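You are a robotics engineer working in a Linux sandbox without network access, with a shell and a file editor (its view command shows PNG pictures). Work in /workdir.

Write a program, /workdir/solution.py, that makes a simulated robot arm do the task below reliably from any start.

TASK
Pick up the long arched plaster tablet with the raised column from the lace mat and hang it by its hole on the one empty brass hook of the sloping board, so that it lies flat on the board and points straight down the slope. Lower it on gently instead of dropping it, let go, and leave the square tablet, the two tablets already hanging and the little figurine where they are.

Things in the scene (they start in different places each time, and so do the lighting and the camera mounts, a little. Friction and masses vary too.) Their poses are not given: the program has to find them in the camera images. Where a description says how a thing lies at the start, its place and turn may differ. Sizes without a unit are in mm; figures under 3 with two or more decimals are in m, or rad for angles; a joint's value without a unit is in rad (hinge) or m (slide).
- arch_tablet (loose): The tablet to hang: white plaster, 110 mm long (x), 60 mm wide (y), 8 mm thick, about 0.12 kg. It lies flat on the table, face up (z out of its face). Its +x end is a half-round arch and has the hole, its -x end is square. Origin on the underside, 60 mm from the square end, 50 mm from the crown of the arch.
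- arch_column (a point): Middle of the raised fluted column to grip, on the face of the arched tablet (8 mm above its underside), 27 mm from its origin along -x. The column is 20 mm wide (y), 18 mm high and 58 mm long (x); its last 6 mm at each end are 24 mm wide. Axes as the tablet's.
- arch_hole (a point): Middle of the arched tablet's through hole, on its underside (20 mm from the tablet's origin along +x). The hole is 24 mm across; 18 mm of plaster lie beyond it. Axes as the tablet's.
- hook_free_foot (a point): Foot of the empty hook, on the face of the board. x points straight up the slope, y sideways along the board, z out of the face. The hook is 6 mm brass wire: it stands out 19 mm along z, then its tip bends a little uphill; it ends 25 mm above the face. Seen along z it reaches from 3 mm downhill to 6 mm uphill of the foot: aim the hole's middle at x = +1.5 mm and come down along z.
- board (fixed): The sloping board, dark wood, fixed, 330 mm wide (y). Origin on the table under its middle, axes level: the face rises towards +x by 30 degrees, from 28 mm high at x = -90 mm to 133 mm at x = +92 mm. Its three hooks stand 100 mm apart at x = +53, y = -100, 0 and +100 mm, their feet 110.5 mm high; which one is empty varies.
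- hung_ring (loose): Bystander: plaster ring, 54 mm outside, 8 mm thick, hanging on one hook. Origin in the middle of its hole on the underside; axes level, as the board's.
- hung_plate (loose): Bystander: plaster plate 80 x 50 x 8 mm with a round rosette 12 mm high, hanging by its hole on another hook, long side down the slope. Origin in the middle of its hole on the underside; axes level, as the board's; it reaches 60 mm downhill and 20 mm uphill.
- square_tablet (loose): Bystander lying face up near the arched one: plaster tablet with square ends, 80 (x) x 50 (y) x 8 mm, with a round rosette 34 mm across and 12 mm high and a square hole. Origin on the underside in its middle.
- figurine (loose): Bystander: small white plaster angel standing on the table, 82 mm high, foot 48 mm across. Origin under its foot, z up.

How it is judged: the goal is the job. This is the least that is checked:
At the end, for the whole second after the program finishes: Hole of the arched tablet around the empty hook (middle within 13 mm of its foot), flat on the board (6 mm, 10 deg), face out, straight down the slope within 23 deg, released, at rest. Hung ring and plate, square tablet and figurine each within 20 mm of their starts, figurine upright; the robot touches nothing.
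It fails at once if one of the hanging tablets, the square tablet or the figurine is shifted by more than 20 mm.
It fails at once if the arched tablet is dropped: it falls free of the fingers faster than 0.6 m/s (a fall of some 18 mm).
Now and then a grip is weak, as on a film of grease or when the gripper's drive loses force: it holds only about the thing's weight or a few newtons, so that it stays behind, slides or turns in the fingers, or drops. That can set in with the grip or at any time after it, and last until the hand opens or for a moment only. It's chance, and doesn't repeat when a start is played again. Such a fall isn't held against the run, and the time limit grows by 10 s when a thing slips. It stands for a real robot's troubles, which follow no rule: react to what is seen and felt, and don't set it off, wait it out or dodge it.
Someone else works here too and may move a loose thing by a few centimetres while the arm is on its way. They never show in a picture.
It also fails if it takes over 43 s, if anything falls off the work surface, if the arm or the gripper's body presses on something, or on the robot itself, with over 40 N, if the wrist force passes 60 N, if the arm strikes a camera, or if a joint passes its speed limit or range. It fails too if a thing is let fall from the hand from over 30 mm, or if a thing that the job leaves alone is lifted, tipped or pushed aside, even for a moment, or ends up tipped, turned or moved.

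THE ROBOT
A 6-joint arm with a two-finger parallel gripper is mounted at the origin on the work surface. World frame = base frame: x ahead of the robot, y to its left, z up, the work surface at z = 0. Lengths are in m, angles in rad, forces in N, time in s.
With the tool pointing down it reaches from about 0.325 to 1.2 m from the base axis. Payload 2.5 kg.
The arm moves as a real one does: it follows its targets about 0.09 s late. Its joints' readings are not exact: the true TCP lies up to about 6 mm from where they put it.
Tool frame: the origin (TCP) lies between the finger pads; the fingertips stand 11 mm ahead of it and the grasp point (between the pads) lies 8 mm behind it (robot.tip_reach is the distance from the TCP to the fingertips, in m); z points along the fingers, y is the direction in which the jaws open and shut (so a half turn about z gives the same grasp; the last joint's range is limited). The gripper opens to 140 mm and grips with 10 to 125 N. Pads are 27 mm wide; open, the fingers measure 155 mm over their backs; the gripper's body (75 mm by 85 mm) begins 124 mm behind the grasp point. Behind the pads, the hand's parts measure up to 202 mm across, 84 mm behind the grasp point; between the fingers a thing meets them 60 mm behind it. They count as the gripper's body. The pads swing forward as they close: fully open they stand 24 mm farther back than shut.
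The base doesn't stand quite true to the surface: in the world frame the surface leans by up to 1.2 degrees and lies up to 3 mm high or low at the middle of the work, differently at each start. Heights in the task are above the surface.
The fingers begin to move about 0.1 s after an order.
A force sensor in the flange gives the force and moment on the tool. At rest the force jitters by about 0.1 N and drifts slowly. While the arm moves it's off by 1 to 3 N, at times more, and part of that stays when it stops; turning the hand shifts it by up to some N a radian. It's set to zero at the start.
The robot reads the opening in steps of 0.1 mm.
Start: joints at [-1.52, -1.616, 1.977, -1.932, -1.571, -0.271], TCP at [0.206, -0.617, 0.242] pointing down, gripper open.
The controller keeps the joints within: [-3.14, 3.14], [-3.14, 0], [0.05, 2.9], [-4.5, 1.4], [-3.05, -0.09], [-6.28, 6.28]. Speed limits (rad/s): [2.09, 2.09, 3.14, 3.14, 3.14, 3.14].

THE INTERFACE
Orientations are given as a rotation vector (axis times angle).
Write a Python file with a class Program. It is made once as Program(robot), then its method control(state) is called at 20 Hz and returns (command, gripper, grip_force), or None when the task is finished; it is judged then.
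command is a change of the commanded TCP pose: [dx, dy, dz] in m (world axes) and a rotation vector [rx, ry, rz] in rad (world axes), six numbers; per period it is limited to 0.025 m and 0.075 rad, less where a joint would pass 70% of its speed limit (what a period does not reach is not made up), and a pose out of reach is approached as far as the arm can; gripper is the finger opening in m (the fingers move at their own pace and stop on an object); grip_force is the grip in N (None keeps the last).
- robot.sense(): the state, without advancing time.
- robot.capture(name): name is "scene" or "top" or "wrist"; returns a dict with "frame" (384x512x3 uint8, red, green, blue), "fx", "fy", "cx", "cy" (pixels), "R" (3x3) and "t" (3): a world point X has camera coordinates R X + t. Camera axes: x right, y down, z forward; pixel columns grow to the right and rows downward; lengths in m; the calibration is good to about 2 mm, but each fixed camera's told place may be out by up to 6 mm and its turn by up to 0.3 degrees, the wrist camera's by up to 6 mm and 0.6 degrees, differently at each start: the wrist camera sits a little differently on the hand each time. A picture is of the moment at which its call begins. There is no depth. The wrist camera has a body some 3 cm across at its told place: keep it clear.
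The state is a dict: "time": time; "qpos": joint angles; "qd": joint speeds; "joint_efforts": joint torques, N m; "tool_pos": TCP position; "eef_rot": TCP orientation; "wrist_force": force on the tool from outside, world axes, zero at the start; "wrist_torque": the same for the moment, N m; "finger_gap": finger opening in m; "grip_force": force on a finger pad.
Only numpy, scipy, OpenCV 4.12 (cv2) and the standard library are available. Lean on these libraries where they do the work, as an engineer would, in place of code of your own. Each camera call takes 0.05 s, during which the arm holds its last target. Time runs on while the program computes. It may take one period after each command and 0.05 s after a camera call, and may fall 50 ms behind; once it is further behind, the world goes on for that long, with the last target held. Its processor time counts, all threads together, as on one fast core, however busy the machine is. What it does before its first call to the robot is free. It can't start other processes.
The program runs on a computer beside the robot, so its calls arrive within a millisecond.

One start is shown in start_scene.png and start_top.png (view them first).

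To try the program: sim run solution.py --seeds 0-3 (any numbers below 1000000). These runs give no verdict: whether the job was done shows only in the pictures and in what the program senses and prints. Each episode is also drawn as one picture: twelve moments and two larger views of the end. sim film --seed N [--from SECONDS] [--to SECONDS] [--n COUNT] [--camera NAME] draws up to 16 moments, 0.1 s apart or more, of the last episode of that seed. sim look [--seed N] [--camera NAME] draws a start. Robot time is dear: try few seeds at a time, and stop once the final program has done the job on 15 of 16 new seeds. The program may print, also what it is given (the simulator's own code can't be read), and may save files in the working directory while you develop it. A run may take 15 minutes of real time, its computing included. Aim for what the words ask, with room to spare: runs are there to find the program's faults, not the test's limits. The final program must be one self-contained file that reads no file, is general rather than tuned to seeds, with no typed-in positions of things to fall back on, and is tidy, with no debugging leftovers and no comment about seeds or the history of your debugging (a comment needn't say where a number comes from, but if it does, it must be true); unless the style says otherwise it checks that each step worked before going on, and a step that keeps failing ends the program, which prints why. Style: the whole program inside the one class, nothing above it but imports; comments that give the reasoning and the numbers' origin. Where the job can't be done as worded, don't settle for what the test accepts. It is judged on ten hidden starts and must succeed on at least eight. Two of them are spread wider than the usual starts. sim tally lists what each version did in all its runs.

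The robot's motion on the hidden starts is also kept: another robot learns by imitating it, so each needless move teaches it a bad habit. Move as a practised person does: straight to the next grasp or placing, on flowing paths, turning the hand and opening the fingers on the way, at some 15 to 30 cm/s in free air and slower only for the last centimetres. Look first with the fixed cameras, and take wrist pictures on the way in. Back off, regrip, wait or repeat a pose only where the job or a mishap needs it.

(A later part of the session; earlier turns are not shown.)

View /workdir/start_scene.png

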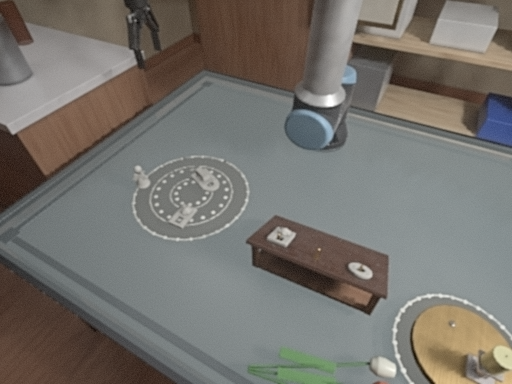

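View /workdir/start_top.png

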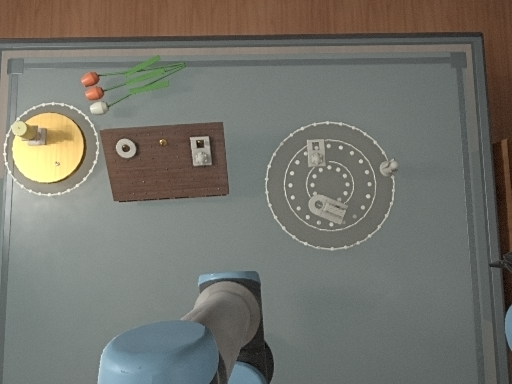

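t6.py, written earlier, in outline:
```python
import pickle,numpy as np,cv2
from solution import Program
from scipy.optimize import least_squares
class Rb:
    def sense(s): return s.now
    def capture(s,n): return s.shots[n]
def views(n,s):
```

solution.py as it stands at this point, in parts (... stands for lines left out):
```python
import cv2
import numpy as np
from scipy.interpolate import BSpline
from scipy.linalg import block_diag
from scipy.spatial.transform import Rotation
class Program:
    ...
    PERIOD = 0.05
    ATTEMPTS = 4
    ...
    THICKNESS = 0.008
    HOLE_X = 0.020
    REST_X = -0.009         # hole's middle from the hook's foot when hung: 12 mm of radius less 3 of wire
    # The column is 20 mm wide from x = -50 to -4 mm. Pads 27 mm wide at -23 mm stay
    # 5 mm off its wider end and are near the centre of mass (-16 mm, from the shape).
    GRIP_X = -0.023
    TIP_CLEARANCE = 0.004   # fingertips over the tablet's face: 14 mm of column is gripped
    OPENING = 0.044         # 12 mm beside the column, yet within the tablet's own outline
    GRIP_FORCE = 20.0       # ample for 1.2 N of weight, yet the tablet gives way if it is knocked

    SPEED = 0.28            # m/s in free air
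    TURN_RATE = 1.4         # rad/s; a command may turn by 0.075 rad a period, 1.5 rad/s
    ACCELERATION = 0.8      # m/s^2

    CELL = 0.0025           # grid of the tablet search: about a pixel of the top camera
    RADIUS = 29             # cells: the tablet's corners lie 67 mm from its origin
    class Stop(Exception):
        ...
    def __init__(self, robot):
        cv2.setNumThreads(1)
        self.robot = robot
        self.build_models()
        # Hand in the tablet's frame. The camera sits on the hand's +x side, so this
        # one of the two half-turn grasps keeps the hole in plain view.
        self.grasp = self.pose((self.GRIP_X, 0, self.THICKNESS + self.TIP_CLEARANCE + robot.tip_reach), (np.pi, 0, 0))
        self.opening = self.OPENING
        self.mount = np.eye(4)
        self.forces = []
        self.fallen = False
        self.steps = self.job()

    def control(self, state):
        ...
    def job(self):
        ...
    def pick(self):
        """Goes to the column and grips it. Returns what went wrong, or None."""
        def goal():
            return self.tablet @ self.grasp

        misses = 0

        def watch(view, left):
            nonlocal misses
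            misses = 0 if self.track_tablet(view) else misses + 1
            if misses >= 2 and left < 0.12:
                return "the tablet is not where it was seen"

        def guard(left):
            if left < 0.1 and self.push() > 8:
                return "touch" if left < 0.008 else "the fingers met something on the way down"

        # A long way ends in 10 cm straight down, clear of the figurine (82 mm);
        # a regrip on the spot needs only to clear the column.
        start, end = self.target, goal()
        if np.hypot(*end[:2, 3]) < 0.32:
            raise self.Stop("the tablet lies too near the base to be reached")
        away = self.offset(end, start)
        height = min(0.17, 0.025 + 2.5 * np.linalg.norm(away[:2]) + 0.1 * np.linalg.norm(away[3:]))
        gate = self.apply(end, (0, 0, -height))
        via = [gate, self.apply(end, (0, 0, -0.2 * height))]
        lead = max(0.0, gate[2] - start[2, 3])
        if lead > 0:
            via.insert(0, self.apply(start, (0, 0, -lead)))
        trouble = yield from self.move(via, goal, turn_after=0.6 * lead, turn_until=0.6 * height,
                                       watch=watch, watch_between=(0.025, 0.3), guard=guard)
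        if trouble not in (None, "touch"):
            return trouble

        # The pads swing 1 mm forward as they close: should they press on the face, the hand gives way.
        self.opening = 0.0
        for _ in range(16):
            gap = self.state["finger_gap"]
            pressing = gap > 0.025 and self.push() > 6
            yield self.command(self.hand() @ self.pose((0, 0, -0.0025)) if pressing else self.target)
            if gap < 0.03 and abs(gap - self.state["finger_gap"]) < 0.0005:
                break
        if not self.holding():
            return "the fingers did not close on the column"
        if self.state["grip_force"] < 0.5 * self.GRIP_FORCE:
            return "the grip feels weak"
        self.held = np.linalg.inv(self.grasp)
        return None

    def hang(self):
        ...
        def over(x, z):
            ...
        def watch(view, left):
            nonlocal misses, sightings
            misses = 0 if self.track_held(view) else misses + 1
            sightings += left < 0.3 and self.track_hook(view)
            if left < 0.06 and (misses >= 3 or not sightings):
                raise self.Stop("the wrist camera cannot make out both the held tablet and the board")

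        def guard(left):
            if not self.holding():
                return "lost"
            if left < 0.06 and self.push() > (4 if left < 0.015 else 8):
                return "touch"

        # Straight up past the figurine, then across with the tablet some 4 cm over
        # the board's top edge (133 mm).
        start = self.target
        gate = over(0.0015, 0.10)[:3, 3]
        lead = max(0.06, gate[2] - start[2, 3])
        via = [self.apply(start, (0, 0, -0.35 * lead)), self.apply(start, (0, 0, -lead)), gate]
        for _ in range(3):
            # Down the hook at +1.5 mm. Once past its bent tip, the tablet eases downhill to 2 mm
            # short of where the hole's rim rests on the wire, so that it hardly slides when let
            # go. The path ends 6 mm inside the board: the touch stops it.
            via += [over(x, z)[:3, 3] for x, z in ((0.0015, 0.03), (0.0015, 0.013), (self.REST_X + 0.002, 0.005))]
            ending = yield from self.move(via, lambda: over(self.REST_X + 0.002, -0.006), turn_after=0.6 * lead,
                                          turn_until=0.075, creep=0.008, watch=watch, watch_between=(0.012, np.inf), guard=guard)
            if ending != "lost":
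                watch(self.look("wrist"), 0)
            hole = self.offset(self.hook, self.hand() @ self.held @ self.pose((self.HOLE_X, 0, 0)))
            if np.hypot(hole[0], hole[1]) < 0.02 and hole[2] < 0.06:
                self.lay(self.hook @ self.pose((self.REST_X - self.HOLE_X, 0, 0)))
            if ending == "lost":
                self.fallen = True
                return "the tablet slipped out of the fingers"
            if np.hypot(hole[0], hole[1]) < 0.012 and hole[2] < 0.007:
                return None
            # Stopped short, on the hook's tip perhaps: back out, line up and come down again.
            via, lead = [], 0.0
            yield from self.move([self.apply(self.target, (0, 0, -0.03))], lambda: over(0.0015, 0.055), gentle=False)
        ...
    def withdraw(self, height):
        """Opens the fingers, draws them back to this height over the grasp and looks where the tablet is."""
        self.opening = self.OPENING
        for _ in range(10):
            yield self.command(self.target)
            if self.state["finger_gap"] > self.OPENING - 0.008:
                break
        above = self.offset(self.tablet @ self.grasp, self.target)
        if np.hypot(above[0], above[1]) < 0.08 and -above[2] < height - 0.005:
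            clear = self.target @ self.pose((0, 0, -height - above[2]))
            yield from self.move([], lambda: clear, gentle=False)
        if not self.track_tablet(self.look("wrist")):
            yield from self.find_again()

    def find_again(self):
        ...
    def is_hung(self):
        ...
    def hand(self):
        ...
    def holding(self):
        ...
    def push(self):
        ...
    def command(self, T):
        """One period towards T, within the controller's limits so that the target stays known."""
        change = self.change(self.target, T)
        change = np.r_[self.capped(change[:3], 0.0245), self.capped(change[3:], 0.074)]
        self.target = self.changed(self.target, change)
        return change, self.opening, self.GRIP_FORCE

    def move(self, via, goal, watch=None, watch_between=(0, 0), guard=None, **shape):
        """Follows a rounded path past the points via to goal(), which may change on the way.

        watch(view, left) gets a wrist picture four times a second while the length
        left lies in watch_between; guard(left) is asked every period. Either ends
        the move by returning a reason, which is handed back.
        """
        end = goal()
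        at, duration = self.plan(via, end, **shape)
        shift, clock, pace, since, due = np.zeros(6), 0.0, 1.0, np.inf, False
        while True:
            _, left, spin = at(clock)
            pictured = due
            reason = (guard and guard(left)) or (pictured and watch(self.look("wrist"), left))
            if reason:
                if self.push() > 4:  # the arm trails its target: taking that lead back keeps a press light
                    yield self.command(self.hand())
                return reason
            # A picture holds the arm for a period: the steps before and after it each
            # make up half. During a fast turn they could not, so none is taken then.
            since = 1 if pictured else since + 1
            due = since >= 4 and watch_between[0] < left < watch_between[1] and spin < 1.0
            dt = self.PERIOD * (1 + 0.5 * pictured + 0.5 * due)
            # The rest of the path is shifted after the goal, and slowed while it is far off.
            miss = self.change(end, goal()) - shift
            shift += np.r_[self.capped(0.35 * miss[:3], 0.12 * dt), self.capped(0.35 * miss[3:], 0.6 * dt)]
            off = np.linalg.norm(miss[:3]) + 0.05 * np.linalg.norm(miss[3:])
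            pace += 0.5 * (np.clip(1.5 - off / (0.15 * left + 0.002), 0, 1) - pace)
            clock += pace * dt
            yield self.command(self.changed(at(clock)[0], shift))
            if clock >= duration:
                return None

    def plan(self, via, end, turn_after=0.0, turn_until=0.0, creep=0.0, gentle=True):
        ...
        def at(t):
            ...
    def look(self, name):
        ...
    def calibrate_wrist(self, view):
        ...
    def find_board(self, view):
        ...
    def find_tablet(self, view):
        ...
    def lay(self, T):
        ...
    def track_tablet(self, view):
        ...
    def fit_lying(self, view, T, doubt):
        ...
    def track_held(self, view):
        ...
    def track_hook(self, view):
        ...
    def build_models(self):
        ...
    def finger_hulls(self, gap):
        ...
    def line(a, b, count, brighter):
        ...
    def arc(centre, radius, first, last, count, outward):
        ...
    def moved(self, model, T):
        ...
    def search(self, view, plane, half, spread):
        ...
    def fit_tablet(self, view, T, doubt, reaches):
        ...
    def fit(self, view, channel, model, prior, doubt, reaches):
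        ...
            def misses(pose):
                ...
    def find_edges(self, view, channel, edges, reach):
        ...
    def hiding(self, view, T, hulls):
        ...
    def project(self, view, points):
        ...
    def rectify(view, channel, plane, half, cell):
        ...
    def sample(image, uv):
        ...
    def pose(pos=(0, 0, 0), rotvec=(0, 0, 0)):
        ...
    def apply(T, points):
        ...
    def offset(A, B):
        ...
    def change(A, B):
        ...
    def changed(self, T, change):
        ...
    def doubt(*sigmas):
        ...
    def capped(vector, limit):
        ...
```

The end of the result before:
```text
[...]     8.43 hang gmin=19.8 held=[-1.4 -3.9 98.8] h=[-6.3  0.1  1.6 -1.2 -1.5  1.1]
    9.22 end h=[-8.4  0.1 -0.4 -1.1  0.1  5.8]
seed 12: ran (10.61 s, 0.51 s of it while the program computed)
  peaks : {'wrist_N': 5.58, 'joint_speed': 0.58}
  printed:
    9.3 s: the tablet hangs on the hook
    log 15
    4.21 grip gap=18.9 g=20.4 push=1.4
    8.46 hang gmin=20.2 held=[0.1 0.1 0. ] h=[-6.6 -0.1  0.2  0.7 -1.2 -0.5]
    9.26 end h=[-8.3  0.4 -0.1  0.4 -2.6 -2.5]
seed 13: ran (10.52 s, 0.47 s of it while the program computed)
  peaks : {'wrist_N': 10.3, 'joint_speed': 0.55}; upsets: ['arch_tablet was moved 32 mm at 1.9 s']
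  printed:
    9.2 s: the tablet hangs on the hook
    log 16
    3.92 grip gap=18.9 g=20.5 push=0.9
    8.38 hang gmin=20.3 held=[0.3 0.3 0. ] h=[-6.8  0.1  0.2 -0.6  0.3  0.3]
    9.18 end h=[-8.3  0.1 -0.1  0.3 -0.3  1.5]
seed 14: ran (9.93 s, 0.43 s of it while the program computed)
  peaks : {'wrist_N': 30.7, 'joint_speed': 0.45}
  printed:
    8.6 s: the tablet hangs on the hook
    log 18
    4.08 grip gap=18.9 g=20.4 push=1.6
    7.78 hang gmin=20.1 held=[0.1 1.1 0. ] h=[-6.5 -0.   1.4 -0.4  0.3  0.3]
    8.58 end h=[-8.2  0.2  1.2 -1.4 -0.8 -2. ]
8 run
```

```bash
cd /workdir; for n in 12 14 17; do python3 show.py $n n | grep held | cut -c1-90; echo; done; python3 show.py 18 s 7.3 8; python3 show.py 18 n | tail -22;python3 show.py 17 ri 14 16 18 20
```

View /workdir/m.png

```text
 4.31 #7 held ok=1.0 d=[ 0.2 -0.3 -0.1  0.  -0.  -0.2] q=0.95 n=2.0
 4.56 #8 held ok=1.0 d=[ 0.1 -0.3 -0.2  0.  -0.  -0.4] q=0.98 n=2.0
 4.81 #9 held ok=1.0 d=[ 0.1 -0.3 -0.3  0.  -0.  -0.5] q=0.97 n=2.0
 6.51 #10 held ok=1.0 d=[ 0.2 -0.  -4.8  0.   8.2  0.7] q=0.98 n=2.0
 6.76 #11 held ok=1.0 d=[ 0.2 -0.1 -4.7  0.   8.2  0.8] q=0.99 n=2.0
 7.01 #12 held ok=1.0 d=[ 0.2 -0.2 -4.6  0.   8.2  1. ] q=1.0 n=2.0
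 7.26 #13 held ok=1.0 d=[ 0.2 -0.2 -4.5  0.   8.2  1.1] q=1.0 n=2.0
 8.31 #14 held ok=1.0 d=[ 0.1 -0.1 -4.3  0.   8.2  1.1] q=1.0 n=2.0
 8.31 #14 hang gmin=20.44 held=[ 0.1 -4.3  8.2] h=[-6.8  0.2 -0.  -0.3  0.1  0.2]

 4.42 #8 held ok=1.0 d=[-0.2  0.1  0.1 -0.   0.  -0.5] q=0.94 n=6.0
 4.67 #9 held ok=1.0 d=[-0.9  0.3  0.1 -0.   0.  -0.6] q=0.94 n=2.0
 4.92 #10 held ok=1.0 d=[-1.5  0.2 -1.5 -1.1 82.6 -4.7] q=0.98 n=6.0
 6.67 #11 held ok=1.0 d=[-0.8  0.4 -2.  -1.1 82.6 -4.2] q=1.0 n=2.0
 6.92 #12 held ok=1.0 d=[-0.8  0.4 -2.3 -1.1 82.6 -3.8] q=1.0 n=2.0
 7.17 #13 held ok=1.0 d=[-0.9  0.3 -2.6 -1.  82.6 -3.4] q=1.0 n=2.0
 7.42 #14 held ok=1.0 d=[-0.8  0.3 -2.8 -1.  82.6 -3.1] q=0.99 n=2.0
 7.67 #15 held ok=1.0 d=[-0.9  0.2 -3.  -1.  82.6 -2.8] q=1.0 n=2.0
 8.07 #16 held ok=1.0 d=[-1.   0.4 -3.1 -1.  82.6 -2.2] q=0.98 n=2.0
 8.07 #16 hang gmin=19.74 held=[-1.  -3.1 82.6] h=[-6.2 -0.2  2.1  1.1 -0.6  0.7]

 3.88 #5 held ok=1.0 d=[-0.1 -0.1  0.  -0.   0.   0. ] q=0.94 n=2.0
 4.12 #6 held ok=1.0 d=[-0.4 -0.2  0.  -0.   0.   0.2] q=0.91 n=2.0
 4.38 #7 held ok=1.0 d=[-1.6 -0.6 -4.8 -0.9 98.8 -2.6] q=0.9 n=6.0
 6.88 #8 held ok=1.0 d=[-1.3  0.2 -4.8 -0.9 98.8 -2.3] q=0.98 n=2.0
 7.12 #9 held ok=1.0 d=[-1.2  0.1 -4.6 -0.9 98.8 -2.1] q=1.0 n=2.0
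 7.38 #10 held ok=1.0 d=[-1.3  0.  -4.4 -0.9 98.8 -1.8] q=1.0 n=2.0
 7.62 #11 held ok=1.0 d=[-1.3  0.  -4.2 -0.9 98.8 -1.4] q=1.0 n=2.0
 7.88 #12 held ok=1.0 d=[-1.2  0.  -4.  -0.9 98.8 -1.2] q=0.99 n=2.0
 8.43 #13 held ok=1.0 d=[-1.4  0.  -3.9 -0.9 98.8 -1. ] q=0.99 n=2.0
 8.43 #13 hang gmin=19.84 held=[-1.4 -3.9 98.8] h=[-6.3  0.1  1.6 -1.2 -1.5  1.1]

 7.33 [508.2 237.8 102.3] v 14 e [ 0.5  0.  -1.1] F [ 1.1  0.1 -0.8] gap 18.9 g 20.2 qd1 -0.00 qd6 0.00
 7.38 [508.4 237.8 101.7] v 12 e [ 0.5  0.  -0.9] F [ 1.1  0.4 -0.9] gap 18.9 g 20.2 qd1 -0.00 qd6 0.00
 7.43 [508.5 237.8 101.3] v 10 e [ 0.5  0.  -0.7] F [ 0.9  0.1 -1.5] gap 18.9 g 20.2 qd1 -0.00 qd6 0.00
 7.48 [508.6 237.8 100.9] v  8 e [ 0.4  0.  -0.6] F [ 0.9  0.2 -1. ] gap 18.9 g 20.2 qd1 -0.00 qd6 0.00
 7.53 [508.7 237.8 100.5] v  8 e [ 0.4  0.  -0.5] F [ 0.8  0.4 -1.1] gap 18.9 g 20.2 qd1 -0.00 qd6 0.00
 7.58 [508.8 237.8 100.2] v  6 e [ 0.4  0.  -0.4] F [ 1.1  0.4 -1.4] gap 18.9 g 20.2 qd1 0.00 qd6 -0.00
 7.63 [508.9 237.8 100. ] v  5 e [ 0.4  0.  -0.4] F [ 0.5  0.8 -1.5] gap 18.9 g 20.2 qd1 -0.00 qd6 0.00
 7.68 [509.  237.9  99.7] v  5 e [ 0.4  0.  -0.4] F [ 0.8  0.1 -1.4] gap 18.9 g 20.2 qd1 0.00 qd6 0.00
 7.73 [509.1 237.9  99.5] v  4 e [0. 0. 0.] F [-16.2  -3.5  15.3] gap 18.9 g 22.3 qd1 0.00 qd6 -0.00
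 7.78 [509.1 237.9  99.5] v  1 e [-0. -0.  0.] F [-26.3  -5.9  26. ] gap 18.9 g 23.7 qd1 0.00 qd6 0.00
 7.88 [509.  237.9  99.6] v  1 e [ 0.1 -0.  -0. ] F [-4.2 -1.5  4.8] gap 18.9 g 20.9 qd1 -0.00 qd6 -0.00
 7.93 [509.  237.9  99.6] v  0 e [ 0.1 -0.  -0. ] F [-4.9 -1.5  5.4] gap 18.9 g 21.0 qd1 -0.00 qd6 0.00
 7.98 [509.  237.9  99.5] v  1 e [ 0.1 -0.   0. ] F [1.2 0.3 0. ] gap 28.8 g 0.0 qd1 -0.00 qd6 0.00
 4.88 #8 held ok=1.0 d=[ 0.1  0.2  0.7 -0.   0.  -0.1] q=0.98 n=2.0
 5.13 #9 held ok=1.0 d=[ 0.2  0.2  0.8 -0.   0.   0. ] q=0.99 n=2.0
 5.38 #10 held ok=1.0 d=[ 0.1  0.2  0.7 -0.   0.  -0.1] q=1.0 n=2.0
 5.63 #11 held ok=1.0 d=[ 0.1  0.2  0.8 -0.   0.   0.1] q=0.98 n=2.0
 5.63 #11 hook ok=1.0 d=[-0.2 -8.  -4.4 -6.  -6.5 -8.7] q=1.0 n=1.0
 5.88 #12 held ok=1.0 d=[ 0.3  0.2  1.  -0.   0.   0.2] q=0.97 n=2.0
 5.88 #12 hook ok=1.0 d=[-0.6 -8.3 -4.6 -8.2 -7.4 -8.3] q=1.0 n=1.0
 6.13 #13 held ok=1.0 d=[ 0.2  0.3  0.9 -0.   0.   0.3] q=0.92 n=2.0
 6.13 #13 hook ok=1.0 d=[-0.9 -8.8 -4.7 -9.  -7.4 -7.7] q=1.0 n=1.0
 6.38 #14 held ok=1.0 d=[ 0.2  0.2  0.9 -0.   0.   0.4] q=1.0 n=2.0
 6.38 #14 hook ok=1.0 d=[-1.1 -9.1 -5.  -8.8 -7.9 -7.5] q=0.75 n=1.0
 6.63 #15 held ok=1.0 d=[ 0.2  0.2  0.9 -0.   0.   0.5] q=1.0 n=2.0
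 6.63 #15 hook ok=1.0 d=[-1.1 -9.3 -5.  -8.7 -8.2 -7.7] q=0.67 n=1.0
 6.88 #16 held ok=1.0 d=[ 0.2  0.2  0.9 -0.   0.   0.6] q=1.0 n=2.0
 6.88 #16 hook ok=1.0 d=[-1.2 -9.3 -5.  -8.7 -8.4 -8.2] q=0.62 n=1.0
 7.13 #17 held ok=1.0 d=[ 0.1  0.2  1.  -0.   0.   0.7] q=1.0 n=2.0
 7.13 #17 hook ok=1.0 d=[-1.2 -9.4 -5.  -8.5 -8.8 -8.7] q=0.62 n=1.0
 7.78 #18 held ok=1.0 d=[ 0.1  0.2  1.1 -0.   0.   0.7] q=0.99 n=2.0
 7.78 #18 hook ok=1.0 d=[-1.1 -9.4 -5.  -8.3 -9.2 -8.9] q=0.6 n=1.0
 7.78 #18 hang gmin=20.14 held=[0.1 1.1 0. ] h=[-6.5 -0.   1.4 -0.4  0.3  0.3]
 8.58 #19 track ok=1.0 d=[ 237.5  278.3   91.5 -141.4 -518.6 -502.7] q=0.99 n=1.0
 8.58 #19 end h=[-8.2  0.2  1.2 -1.4 -0.8 -2. ]
Traceback (most recent call last):
  File "/workdir/show.py", line 18, in <module>
    im=cv2.resize(L['shots'][i]['shot']['frame'][:,:,::-1],None,fx=z,fy=z,interpolation=cv2.INTER_CUBIC)
                  ~~~~~~~~~~^^^
IndexError: list index out of range
```

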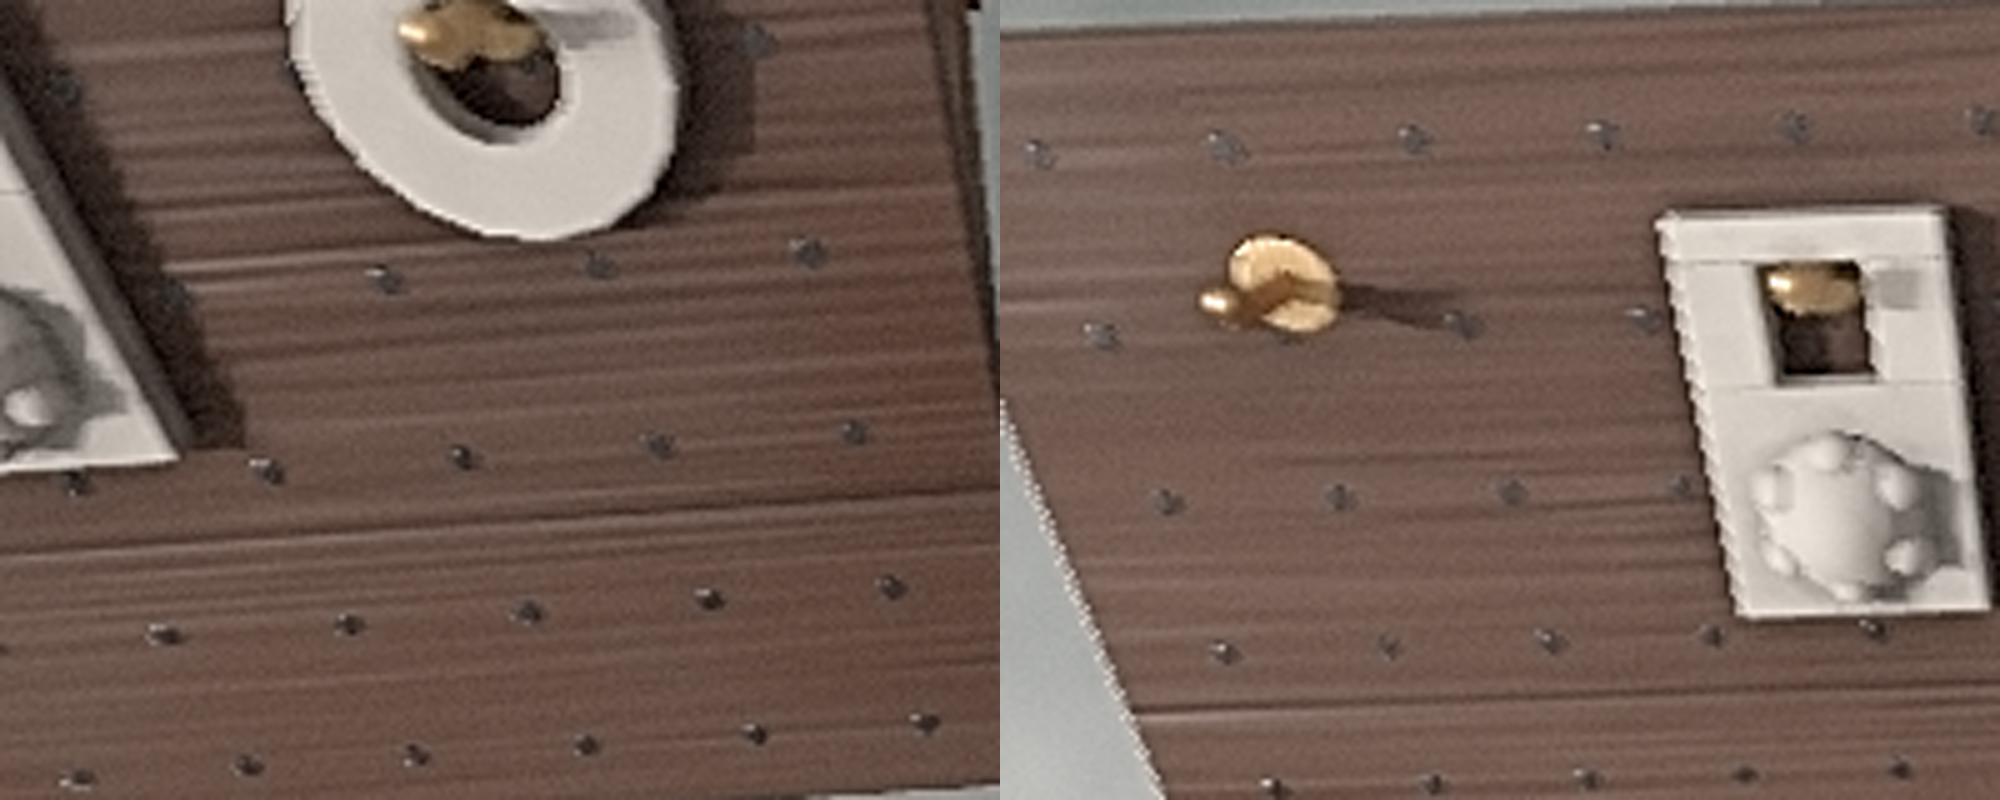

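```bash
cd /workdir; cat > t8.py <<'E'
from t6 import *
import sys
for n in map(int,sys.argv[1:]):
    L=pickle.load(open('L/%03d.pkl'%n,'rb')); H={k['shot'] for k in L['notes'] if k['what']=='held'}
    s=Program(r); p=[];hz=[];z=[]
    for i,v in views(n,s):
        if i==0: s.calibrate_wrist(v)
        elif i==1: s.find_board(v); s.find_tablet(v)
        elif i<min(H):
            if s.track_tablet(v):
                z.append(1000*s.fit_tablet(v,s.tablet,s.doubt(.01,.01,.02,.001,.001,.1),(3,2))[0][2,3])
        elif i in H:
            G=v['hand']@np.linalg.inv(s.grasp)
            T,_,m=s.fit_tablet(v,G,s.doubt(0.008, 0.001, 0.008, 0.005, 0.2, 0.01),(12,6,3,2)); p.append(s.offset(G,T)[4]); hz.append(1000*s.offset(G,T@s.pose((-.023,0,0)))[2])
    print(n,'single z',np.array(z).round(1),'used %.1f'%(s.tablet[2,3]*1000),'\n   pitch',np.array(p),'\n   z@grip',np.array(hz).round(1))
E
python3 t8.py 11 12 13 14 15 16 17 18; python3 show.py 12 i 4 5 6 7
```

View /workdir/m.png

```text
11 single z [-0.8 -2.3 -3.2 -3.6 -3. ] used -2.9 
   pitch [ 0.02  0.02  0.02  0.02  0.03  0.03  0.01  0.01 -0.    0.02  0.02  0.01  0.03  0.02  0.02  0.02] 
   z@grip [ 0.2  0.1  0.  -0.2  0.6  0.4 -0.3  0.2 -0.5 -1.4 -1.4 -0.5  0.2 -1.1 -0.5  0.2]
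12 single z [1.7 3.6 1.3 0.8] used 1.1 
   pitch [ 0.   -0.01  0.01  0.01  0.01  0.02  0.01  0.01] 
   z@grip [-1.3 -1.4 -1.  -4.6 -3.4 -3.4 -3.7 -3.2]
13 single z [-2.9 -5.5 -7.  -7.5 -7.1] used -6.6 
   pitch [ 0.02  0.   -0.    0.    0.01  0.01 -0.    0.02 -0.01  0.01  0.01  0.   -0.  ] 
   z@grip [0.8 1.4 1.4 0.8 1.2 0.9 0.3 0.1 0.7 1.4 0.9 0.8 1.5]
14 single z [ 0.3 -3.  -4.3 -4.1 -2.4] used -2.1 
   pitch [0.01 0.06 0.07 0.05 0.04 0.05 0.06 0.06 0.05] 
   z@grip [ 2.4  1.3  1.9 -2.8 -2.9 -2.5 -2.2 -2.3 -2.4]
15 single z [0.8 1.4 1.3] used 1.2 
   pitch [ 0.01  0.01 -0.01  0.    0.    0.02  0.02  0.01  0.03  0.  ] 
   z@grip [ 0.3  0.1  0.3  0.3 -0.1  0.7  0.2  0.1  1.   0.5]
16 single z [-3.  -4.6 -3.9 -2.9 -3.3] used -3.1 
   pitch [ 0.01  0.02  0.   -0.01  0.01  0.02  0.02  0.01  0.    0.01] 
   z@grip [0.8 0.8 2.2 2.6 0.2 0.8 0.7 0.3 0.5 0.6]
17 single z [-3.8 -5.5 -5. ] used -4.6 
   pitch [0.04 0.05 0.05 0.04 0.05 0.06 0.07 0.07 0.07] 
   z@grip [ 1.1 -0.8 -0.9 -3.2 -1.6 -1.1 -1.1 -1.1 -1.2]
18 single z [-2.4 -2.8 -2.3] used -2.3 
   pitch [ 0.03 -0.   -0.01 -0.01 -0.   -0.01 -0.    0.01 -0.01 -0.01  0.    0.01 -0.    0.01] 
   z@grip [ 1.3  1.2  1.2  1.1  1.4  0.2  0.9  2.6 -0.1  0.6  1.1  1.2  1.   1.5]
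```

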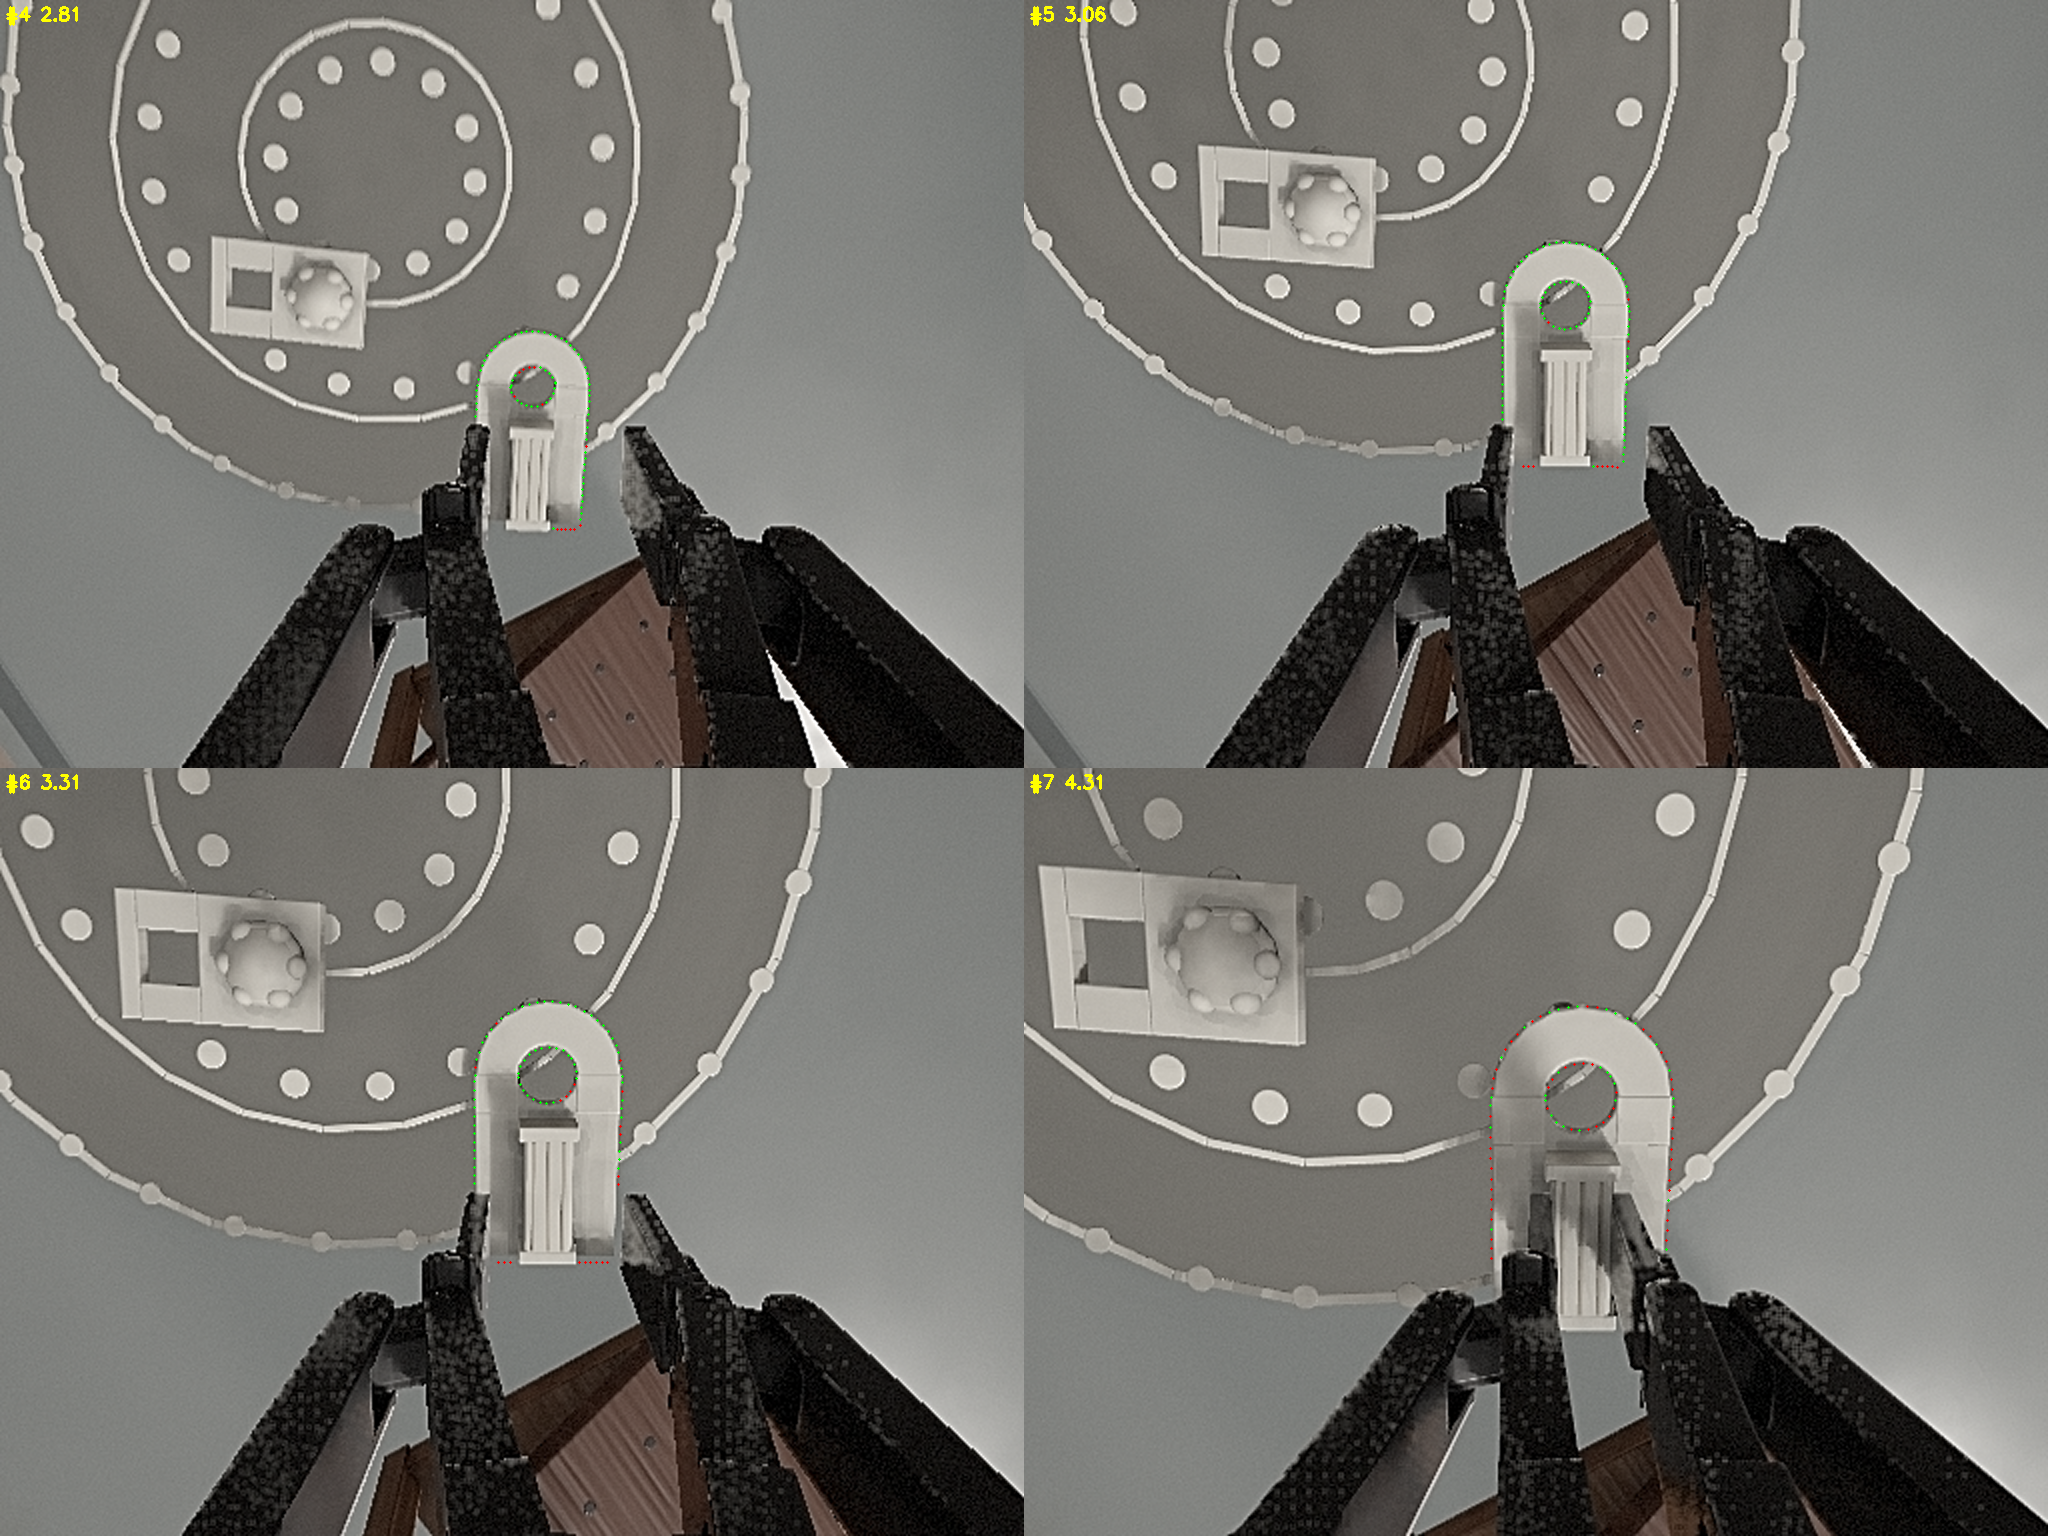

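```bash
cd /workdir; python3 - <<'E'
s=open('solution.py').read()
def rep(a,b):
    global s
    assert s.count(a)==1,a
    s=s.replace(a,b)
rep("GRIP_FORCE = 20.0       # ample for 1.2 N of weight, yet the tablet gives way if it is knocked",
"GRIP_FORCE = 30.0       # ample for 1.2 N of weight, and resists pivoting between the pads\n    LIGHT_GRIP = 10.0       # the gripper's least: the tablet gives way as it meets the board")
rep("""        self.opening = self.OPENING
        self.mount""","""        self.opening, self.grip = self.OPENING, self.GRIP_FORCE
        self.mount""")
rep("self.opening = 0.0\n","self.opening, self.grip = 0.0, self.GRIP_FORCE\n")
rep("return change, self.opening, self.GRIP_FORCE","return change, self.opening, self.grip")
rep("""        def guard(left):
            if not self.holding():""","""        def guard(left):
            self.grip = self.LIGHT_GRIP if left < 0.015 else self.GRIP_FORCE  # by then the hook is through the hole
            if not self.holding():""")
rep("""            via, lead = [], 0.0
""","""            via, lead, self.grip = [], 0.0, self.GRIP_FORCE
""")
rep("""                    yield self.command(self.hand())
""","""                    yield self.command(self.hand() @ self.pose((0, 0, -0.0003)))
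""")
open('solution.py','w').write(s)
E
cat > tamper.py <<'E'

_Dev = Program
class Program(_Dev):
    t_g = None; done = 0
    def hang(s):
        if s.t_g is None: s.t_g = s.state['time']
        return (yield from super().hang())
    def tamper(s, out):
        if s.t_g is not None and s.done < 3 and s.state['time'] > s.t_g + DELAY:
            s.done += 1
            if s.done == 1: print('tamper at', s.state['time'], s.state['tool_pos']*1000)
            return out[0], 0.021, out[2]
        return out
E
for p in "0.6 10" "1.4 14" "2.0 13"; do set -- $p; cat solution.py devtail.py tamper.py | sed "s/DELAY/$1/" > dev.py; sim run dev.py --seeds $2 | sed 's/(forces.*limit)//'; done
```

```text
seed 10: ran (13.29 s, 0.54 s of it while the program computed)
  peaks : {'wrist_N': 7.38, 'joint_speed': 0.44}
  printed:
    tamper at 4.3417 [ 510.4 -336.3  128. ]
    4.7 s: the tablet slipped out of the fingers
    11.9 s: the tablet hangs on the hook
    log 19
    3.69 grip gap=18.4 g=29.7 push=2.2
    4.69 hang gmin=0.0 held=[-0.1 -4.8  7.8] h=[  10.7 -505.2   42.8  -20.9  476.   -88.3]
    4.99 end h=[ -69.5 -537.4  -90.9   23.   519.8   82.2]
    6.89 grip gap=18.4 g=29.7 push=1.7
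    11.14 hang gmin=29.4 held=[0.5 0.1 0. ] h=[-6.6  0.3  1.2 -0.1 -0.2 -0.4]
    11.94 end h=[-8.7  0.3  0.2  1.7 -2.1  5.5]
seed 10 drawn, picture: /workdir/pics/film_33_10.png
1 run
seed 14: ran (15.52 s, 1.77 s of it while the program computed)
  peaks : {'wrist_N': 17.27, 'joint_speed': 0.49}
  printed:
    tamper at 5.5667 [481.8  19.7 196.8]
    5.9 s: the tablet slipped out of the fingers
    14.2 s: the tablet hangs on the hook
    log 20
    4.17 grip gap=18.4 g=29.6 push=1.8
    5.92 hang gmin=0.0 held=[-3.8 -5.  63.2] h=[  -8.6 -113.6   98.     4.6  149.   143.2]
    6.47 end h=[ -264.2  -149.1    30.9  -274.    479.9 -1020.9]
    10.18 grip gap=18.4 g=29.9 push=2.4
    13.38 hang gmin=29.4 held=[-1.7 -2.1 50.7] h=[-6.7  0.   0.7 -0.2  0.5  0.2]
    14.18 end h=[-8.2  0.1  0.  -0.9 -2.   0. ]
seed 14 drawn, picture: /workdir/pics/film_34_14.png
1 run
seed 13: ran (15.9 s, 1.9 s of it while the program computed)
  peaks : {'wrist_N': 7.45, 'joint_speed': 0.55}; upsets: ['arch_tablet was moved 32 mm at 1.9 s']
  printed:
    tamper at 5.9583 [526.   30.6 195.1]
    6.3 s: the tablet slipped out of the fingers
    14.6 s: the tablet hangs on the hook
    log 21
    3.96 grip gap=18.4 g=29.8 push=1.5
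    6.26 hang gmin=0.0 held=[-0.3  0.3  0. ] h=[ -20.3 -132.4  100.3  -28.7  106.3 -527.8]
    6.81 end h=[ -292.3  -171.     40.9  -406.7   411.1 -1528.9]
    10.65 grip gap=18.4 g=29.8 push=1.9
    13.75 hang gmin=29.0 held=[-0.  -1.2  0. ] h=[-6.3 -0.1  2.4 -0.1  0.2 -0.1]
    14.55 end h=[-8.3 -0.2 -0.6  0.6 -1.9  2.6]
seed 13 drawn, picture: /workdir/pics/film_35_13.png
1 run
```

View /workdir/pics/film_35_13.png

```bash
cd /workdir; python3 show.py 21 n | sed -n '14,40p'; python3 show.py 20 n | sed -n '16,40p'
```

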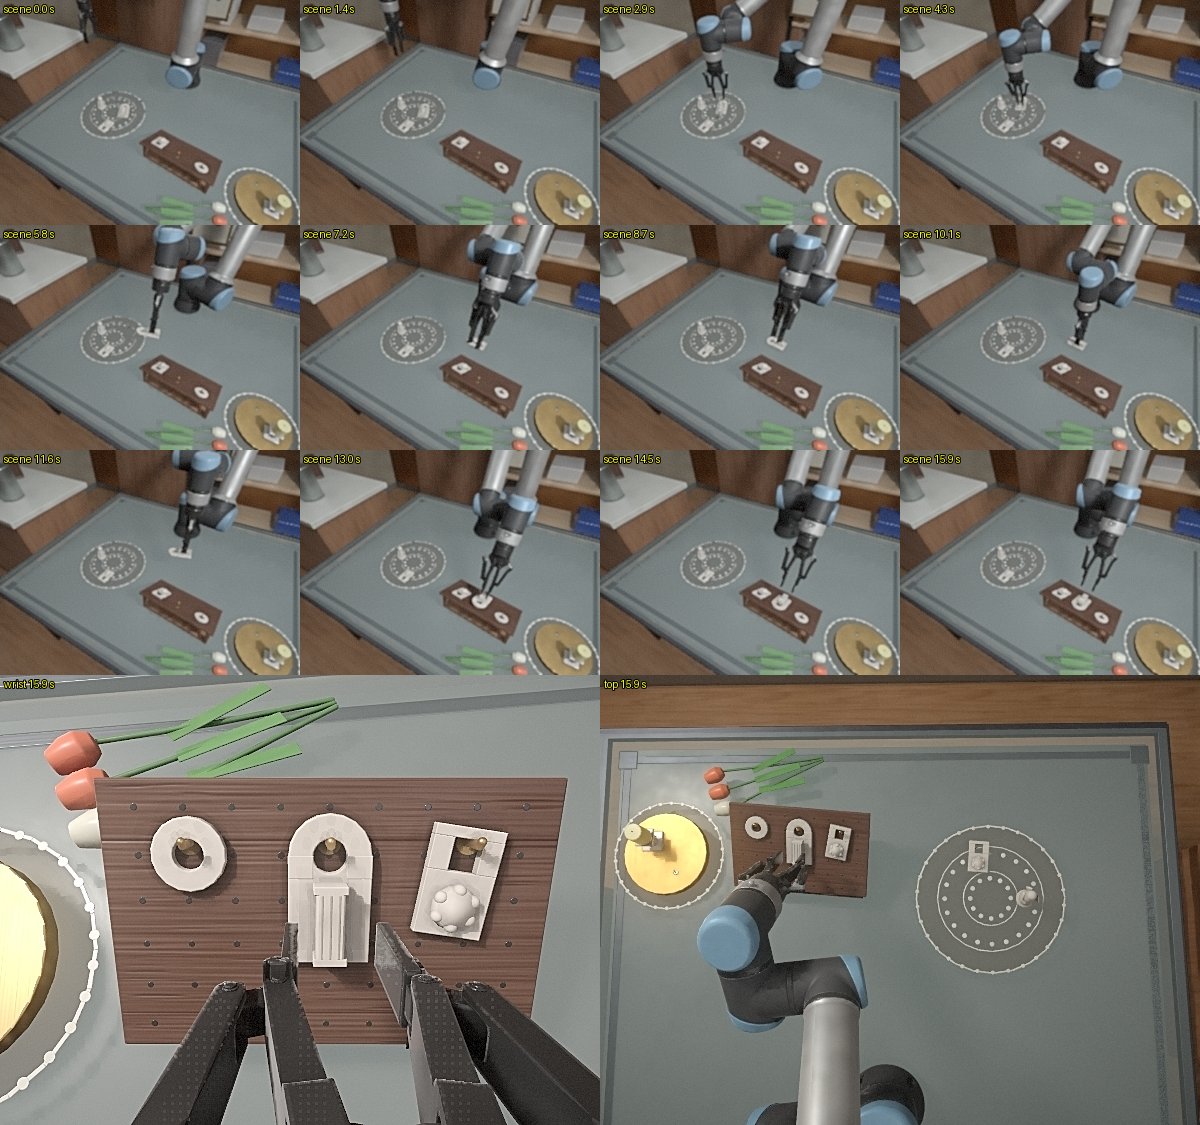

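```text
 6.26 #10 hang gmin=0.0 held=[-0.3  0.3  0. ] h=[ -20.3 -132.4  100.3  -28.7  106.3 -527.8]
 6.56 #11 track ok=0.0 d=[ 35.9  15.9  -3.   -8.3 -12.8  -8. ] q=0.0 n=2.0
 6.81 #12 find ok=0.0 t=[  462.2  -220.4    -0.1     0.2     0.2 -2698. ] q=0.63 n=16.0
 6.81 #13 find ok=1.0 t=[  377.     73.8    -0.1    -0.1     0.1 -1665.8] q=0.99 n=13.0
 6.81 #13 end h=[ -292.3  -171.     40.9  -406.7   411.1 -1528.9]
 8.55 #14 track ok=0.0 d=[ 0.  0. -0.  0.  0.  0.] q=0.11 n=2.0
 9.45 #15 track ok=1.0 d=[ 5.9 -6.5 -1.5 -3.3 -2.7 -4.5] q=0.95 n=1.0
 9.70 #16 track ok=1.0 d=[ 5.7 -6.3 -0.2 -6.8 -7.7 -5.7] q=0.92 n=1.0
10.65 #16 grip gap=18.36 g=29.79 push=1.95
10.70 #17 held ok=1.0 d=[-0.4  0.2  0.1 -0.   0.  -0.1] q=0.85 n=6.0
10.95 #18 held ok=1.0 d=[-0.6  0.4  0.1 -0.   0.  -0.3] q=0.83 n=6.0
11.20 #19 held ok=1.0 d=[-0.7  0.4  0.1 -0.   0.  -0.4] q=0.8 n=6.0
12.50 #20 held ok=1.0 d=[ 0.   0.4 -0.3 -0.   0.  -0.1] q=1.0 n=2.0
12.50 #20 hook ok=1.0 d=[-5.3 -8.7 -1.7 -1.6  7.8 -6.2] q=0.94 n=1.0
12.75 #21 held ok=1.0 d=[ 0.   0.3 -0.6 -0.   0.   0.1] q=1.0 n=2.0
12.75 #21 hook ok=1.0 d=[-5.4 -8.7 -1.4 -1.3  8.7 -6.5] q=0.96 n=1.0
13.00 #22 held ok=1.0 d=[-0.1  0.3 -0.8 -0.   0.   0.5] q=1.0 n=2.0
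13.00 #22 hook ok=1.0 d=[-5.5 -8.6 -1.1 -0.9  9.1 -6.5] q=0.93 n=1.0
13.25 #23 held ok=1.0 d=[-0.2  0.3 -1.1 -0.   0.   0.7] q=0.99 n=2.0
13.25 #23 hook ok=1.0 d=[-5.5 -8.9 -0.8  1.7  9.3 -6.8] q=0.93 n=1.0
13.75 #24 held ok=1.0 d=[-0.   0.2 -1.2 -0.   0.   0.7] q=0.99 n=2.0
13.75 #24 hook ok=1.0 d=[-5.4 -8.9 -0.7  1.7  9.3 -6.6] q=0.95 n=1.0
13.75 #24 hang gmin=28.96 held=[-0.  -1.2  0. ] h=[-6.3 -0.1  2.4 -0.1  0.2 -0.1]
14.55 #25 track ok=1.0 d=[-141.3  245.7   92.2  403.4 -402.5 1526.6] q=0.99 n=1.0
14.55 #25 end h=[-8.3 -0.2 -0.6  0.6 -1.9  2.6]
 5.92 #11 hang gmin=0.0 held=[-3.8 -5.  63.2] h=[  -8.6 -113.6   98.     4.6  149.   143.2]
 6.22 #12 track ok=0.0 d=[-5.8 -4.1 -2.1 -1.3 -3.6 -9.5] q=0.28 n=2.0
 6.47 #13 find ok=0.0 t=[ 518.1 -122.9   -0.3    0.1    0.1  650.7] q=0.62 n=16.0
 6.47 #14 find ok=1.0 t=[ 330.3   81.4   -0.6    0.    -0.3 -907.6] q=1.0 n=12.0
 6.47 #14 end h=[ -264.2  -149.1    30.9  -274.    479.9 -1020.9]
 7.88 #15 track ok=0.0 d=[ 0.  0.  0.  0. -0.  0.] q=0.14 n=2.0
 8.97 #16 track ok=1.0 d=[  5.2  -2.9  -5.5  -0.9  -3.4 -11. ] q=1.0 n=1.0
 9.22 #17 track ok=1.0 d=[  5.2  -3.   -5.   -0.6  -5.9 -12.8] q=0.98 n=1.0
10.18 #17 grip gap=18.36 g=29.87 push=2.44
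10.22 #18 held ok=1.0 d=[-0.1  0.4  0.1 -0.   0.   0. ] q=0.87 n=6.0
10.47 #19 held ok=1.0 d=[-0.1  0.4  0.2 -0.   0.   0. ] q=0.89 n=6.0
10.72 #20 held ok=1.0 d=[-0.1  0.5  0.3  0.   0.   0.1] q=0.89 n=6.0
11.68 #21 held ok=1.0 d=[0.1 0.4 0.3 0.  0.  0.3] q=0.99 n=2.0
11.68 #21 hook ok=1.0 d=[-0.9 -8.8 -4.3 -6.  -6.7 -8.1] q=0.97 n=1.0
11.93 #22 held ok=1.0 d=[-1.7  0.3 -2.2 -0.1 50.7  2.9] q=1.0 n=2.0
11.93 #22 hook ok=1.0 d=[-0.9 -9.2 -4.4 -5.2 -7.4 -8.2] q=0.7 n=1.0
12.18 #23 held ok=1.0 d=[-1.7  0.3 -2.2 -0.1 50.7  3. ] q=1.0 n=2.0
12.18 #23 hook ok=1.0 d=[-1.2 -9.4 -4.5 -5.1 -7.7 -8. ] q=0.63 n=1.0
12.43 #24 held ok=1.0 d=[-1.8  0.3 -2.2 -0.1 50.7  3.1] q=0.98 n=2.0
12.43 #24 hook ok=1.0 d=[-1.2 -9.5 -4.5 -4.9 -8.  -8.2] q=0.63 n=1.0
13.38 #25 held ok=1.0 d=[-1.7  0.2 -2.1 -0.1 50.7  3. ] q=0.99 n=2.0
13.38 #25 hook ok=1.0 d=[-1.1 -9.5 -4.6 -4.7 -8.5 -8.4] q=0.63 n=1.0
13.38 #25 hang gmin=29.41 held=[-1.7 -2.1 50.7] h=[-6.7  0.   0.7 -0.2  0.5  0.2]
14.18 #26 track ok=1.0 d=[   1.7  263.4   91.1  276.3 -483.  1021.1] q=0.99 n=1.0
14.18 #26 end h=[-8.2  0.1  0.  -0.9 -2.   0. ]
```

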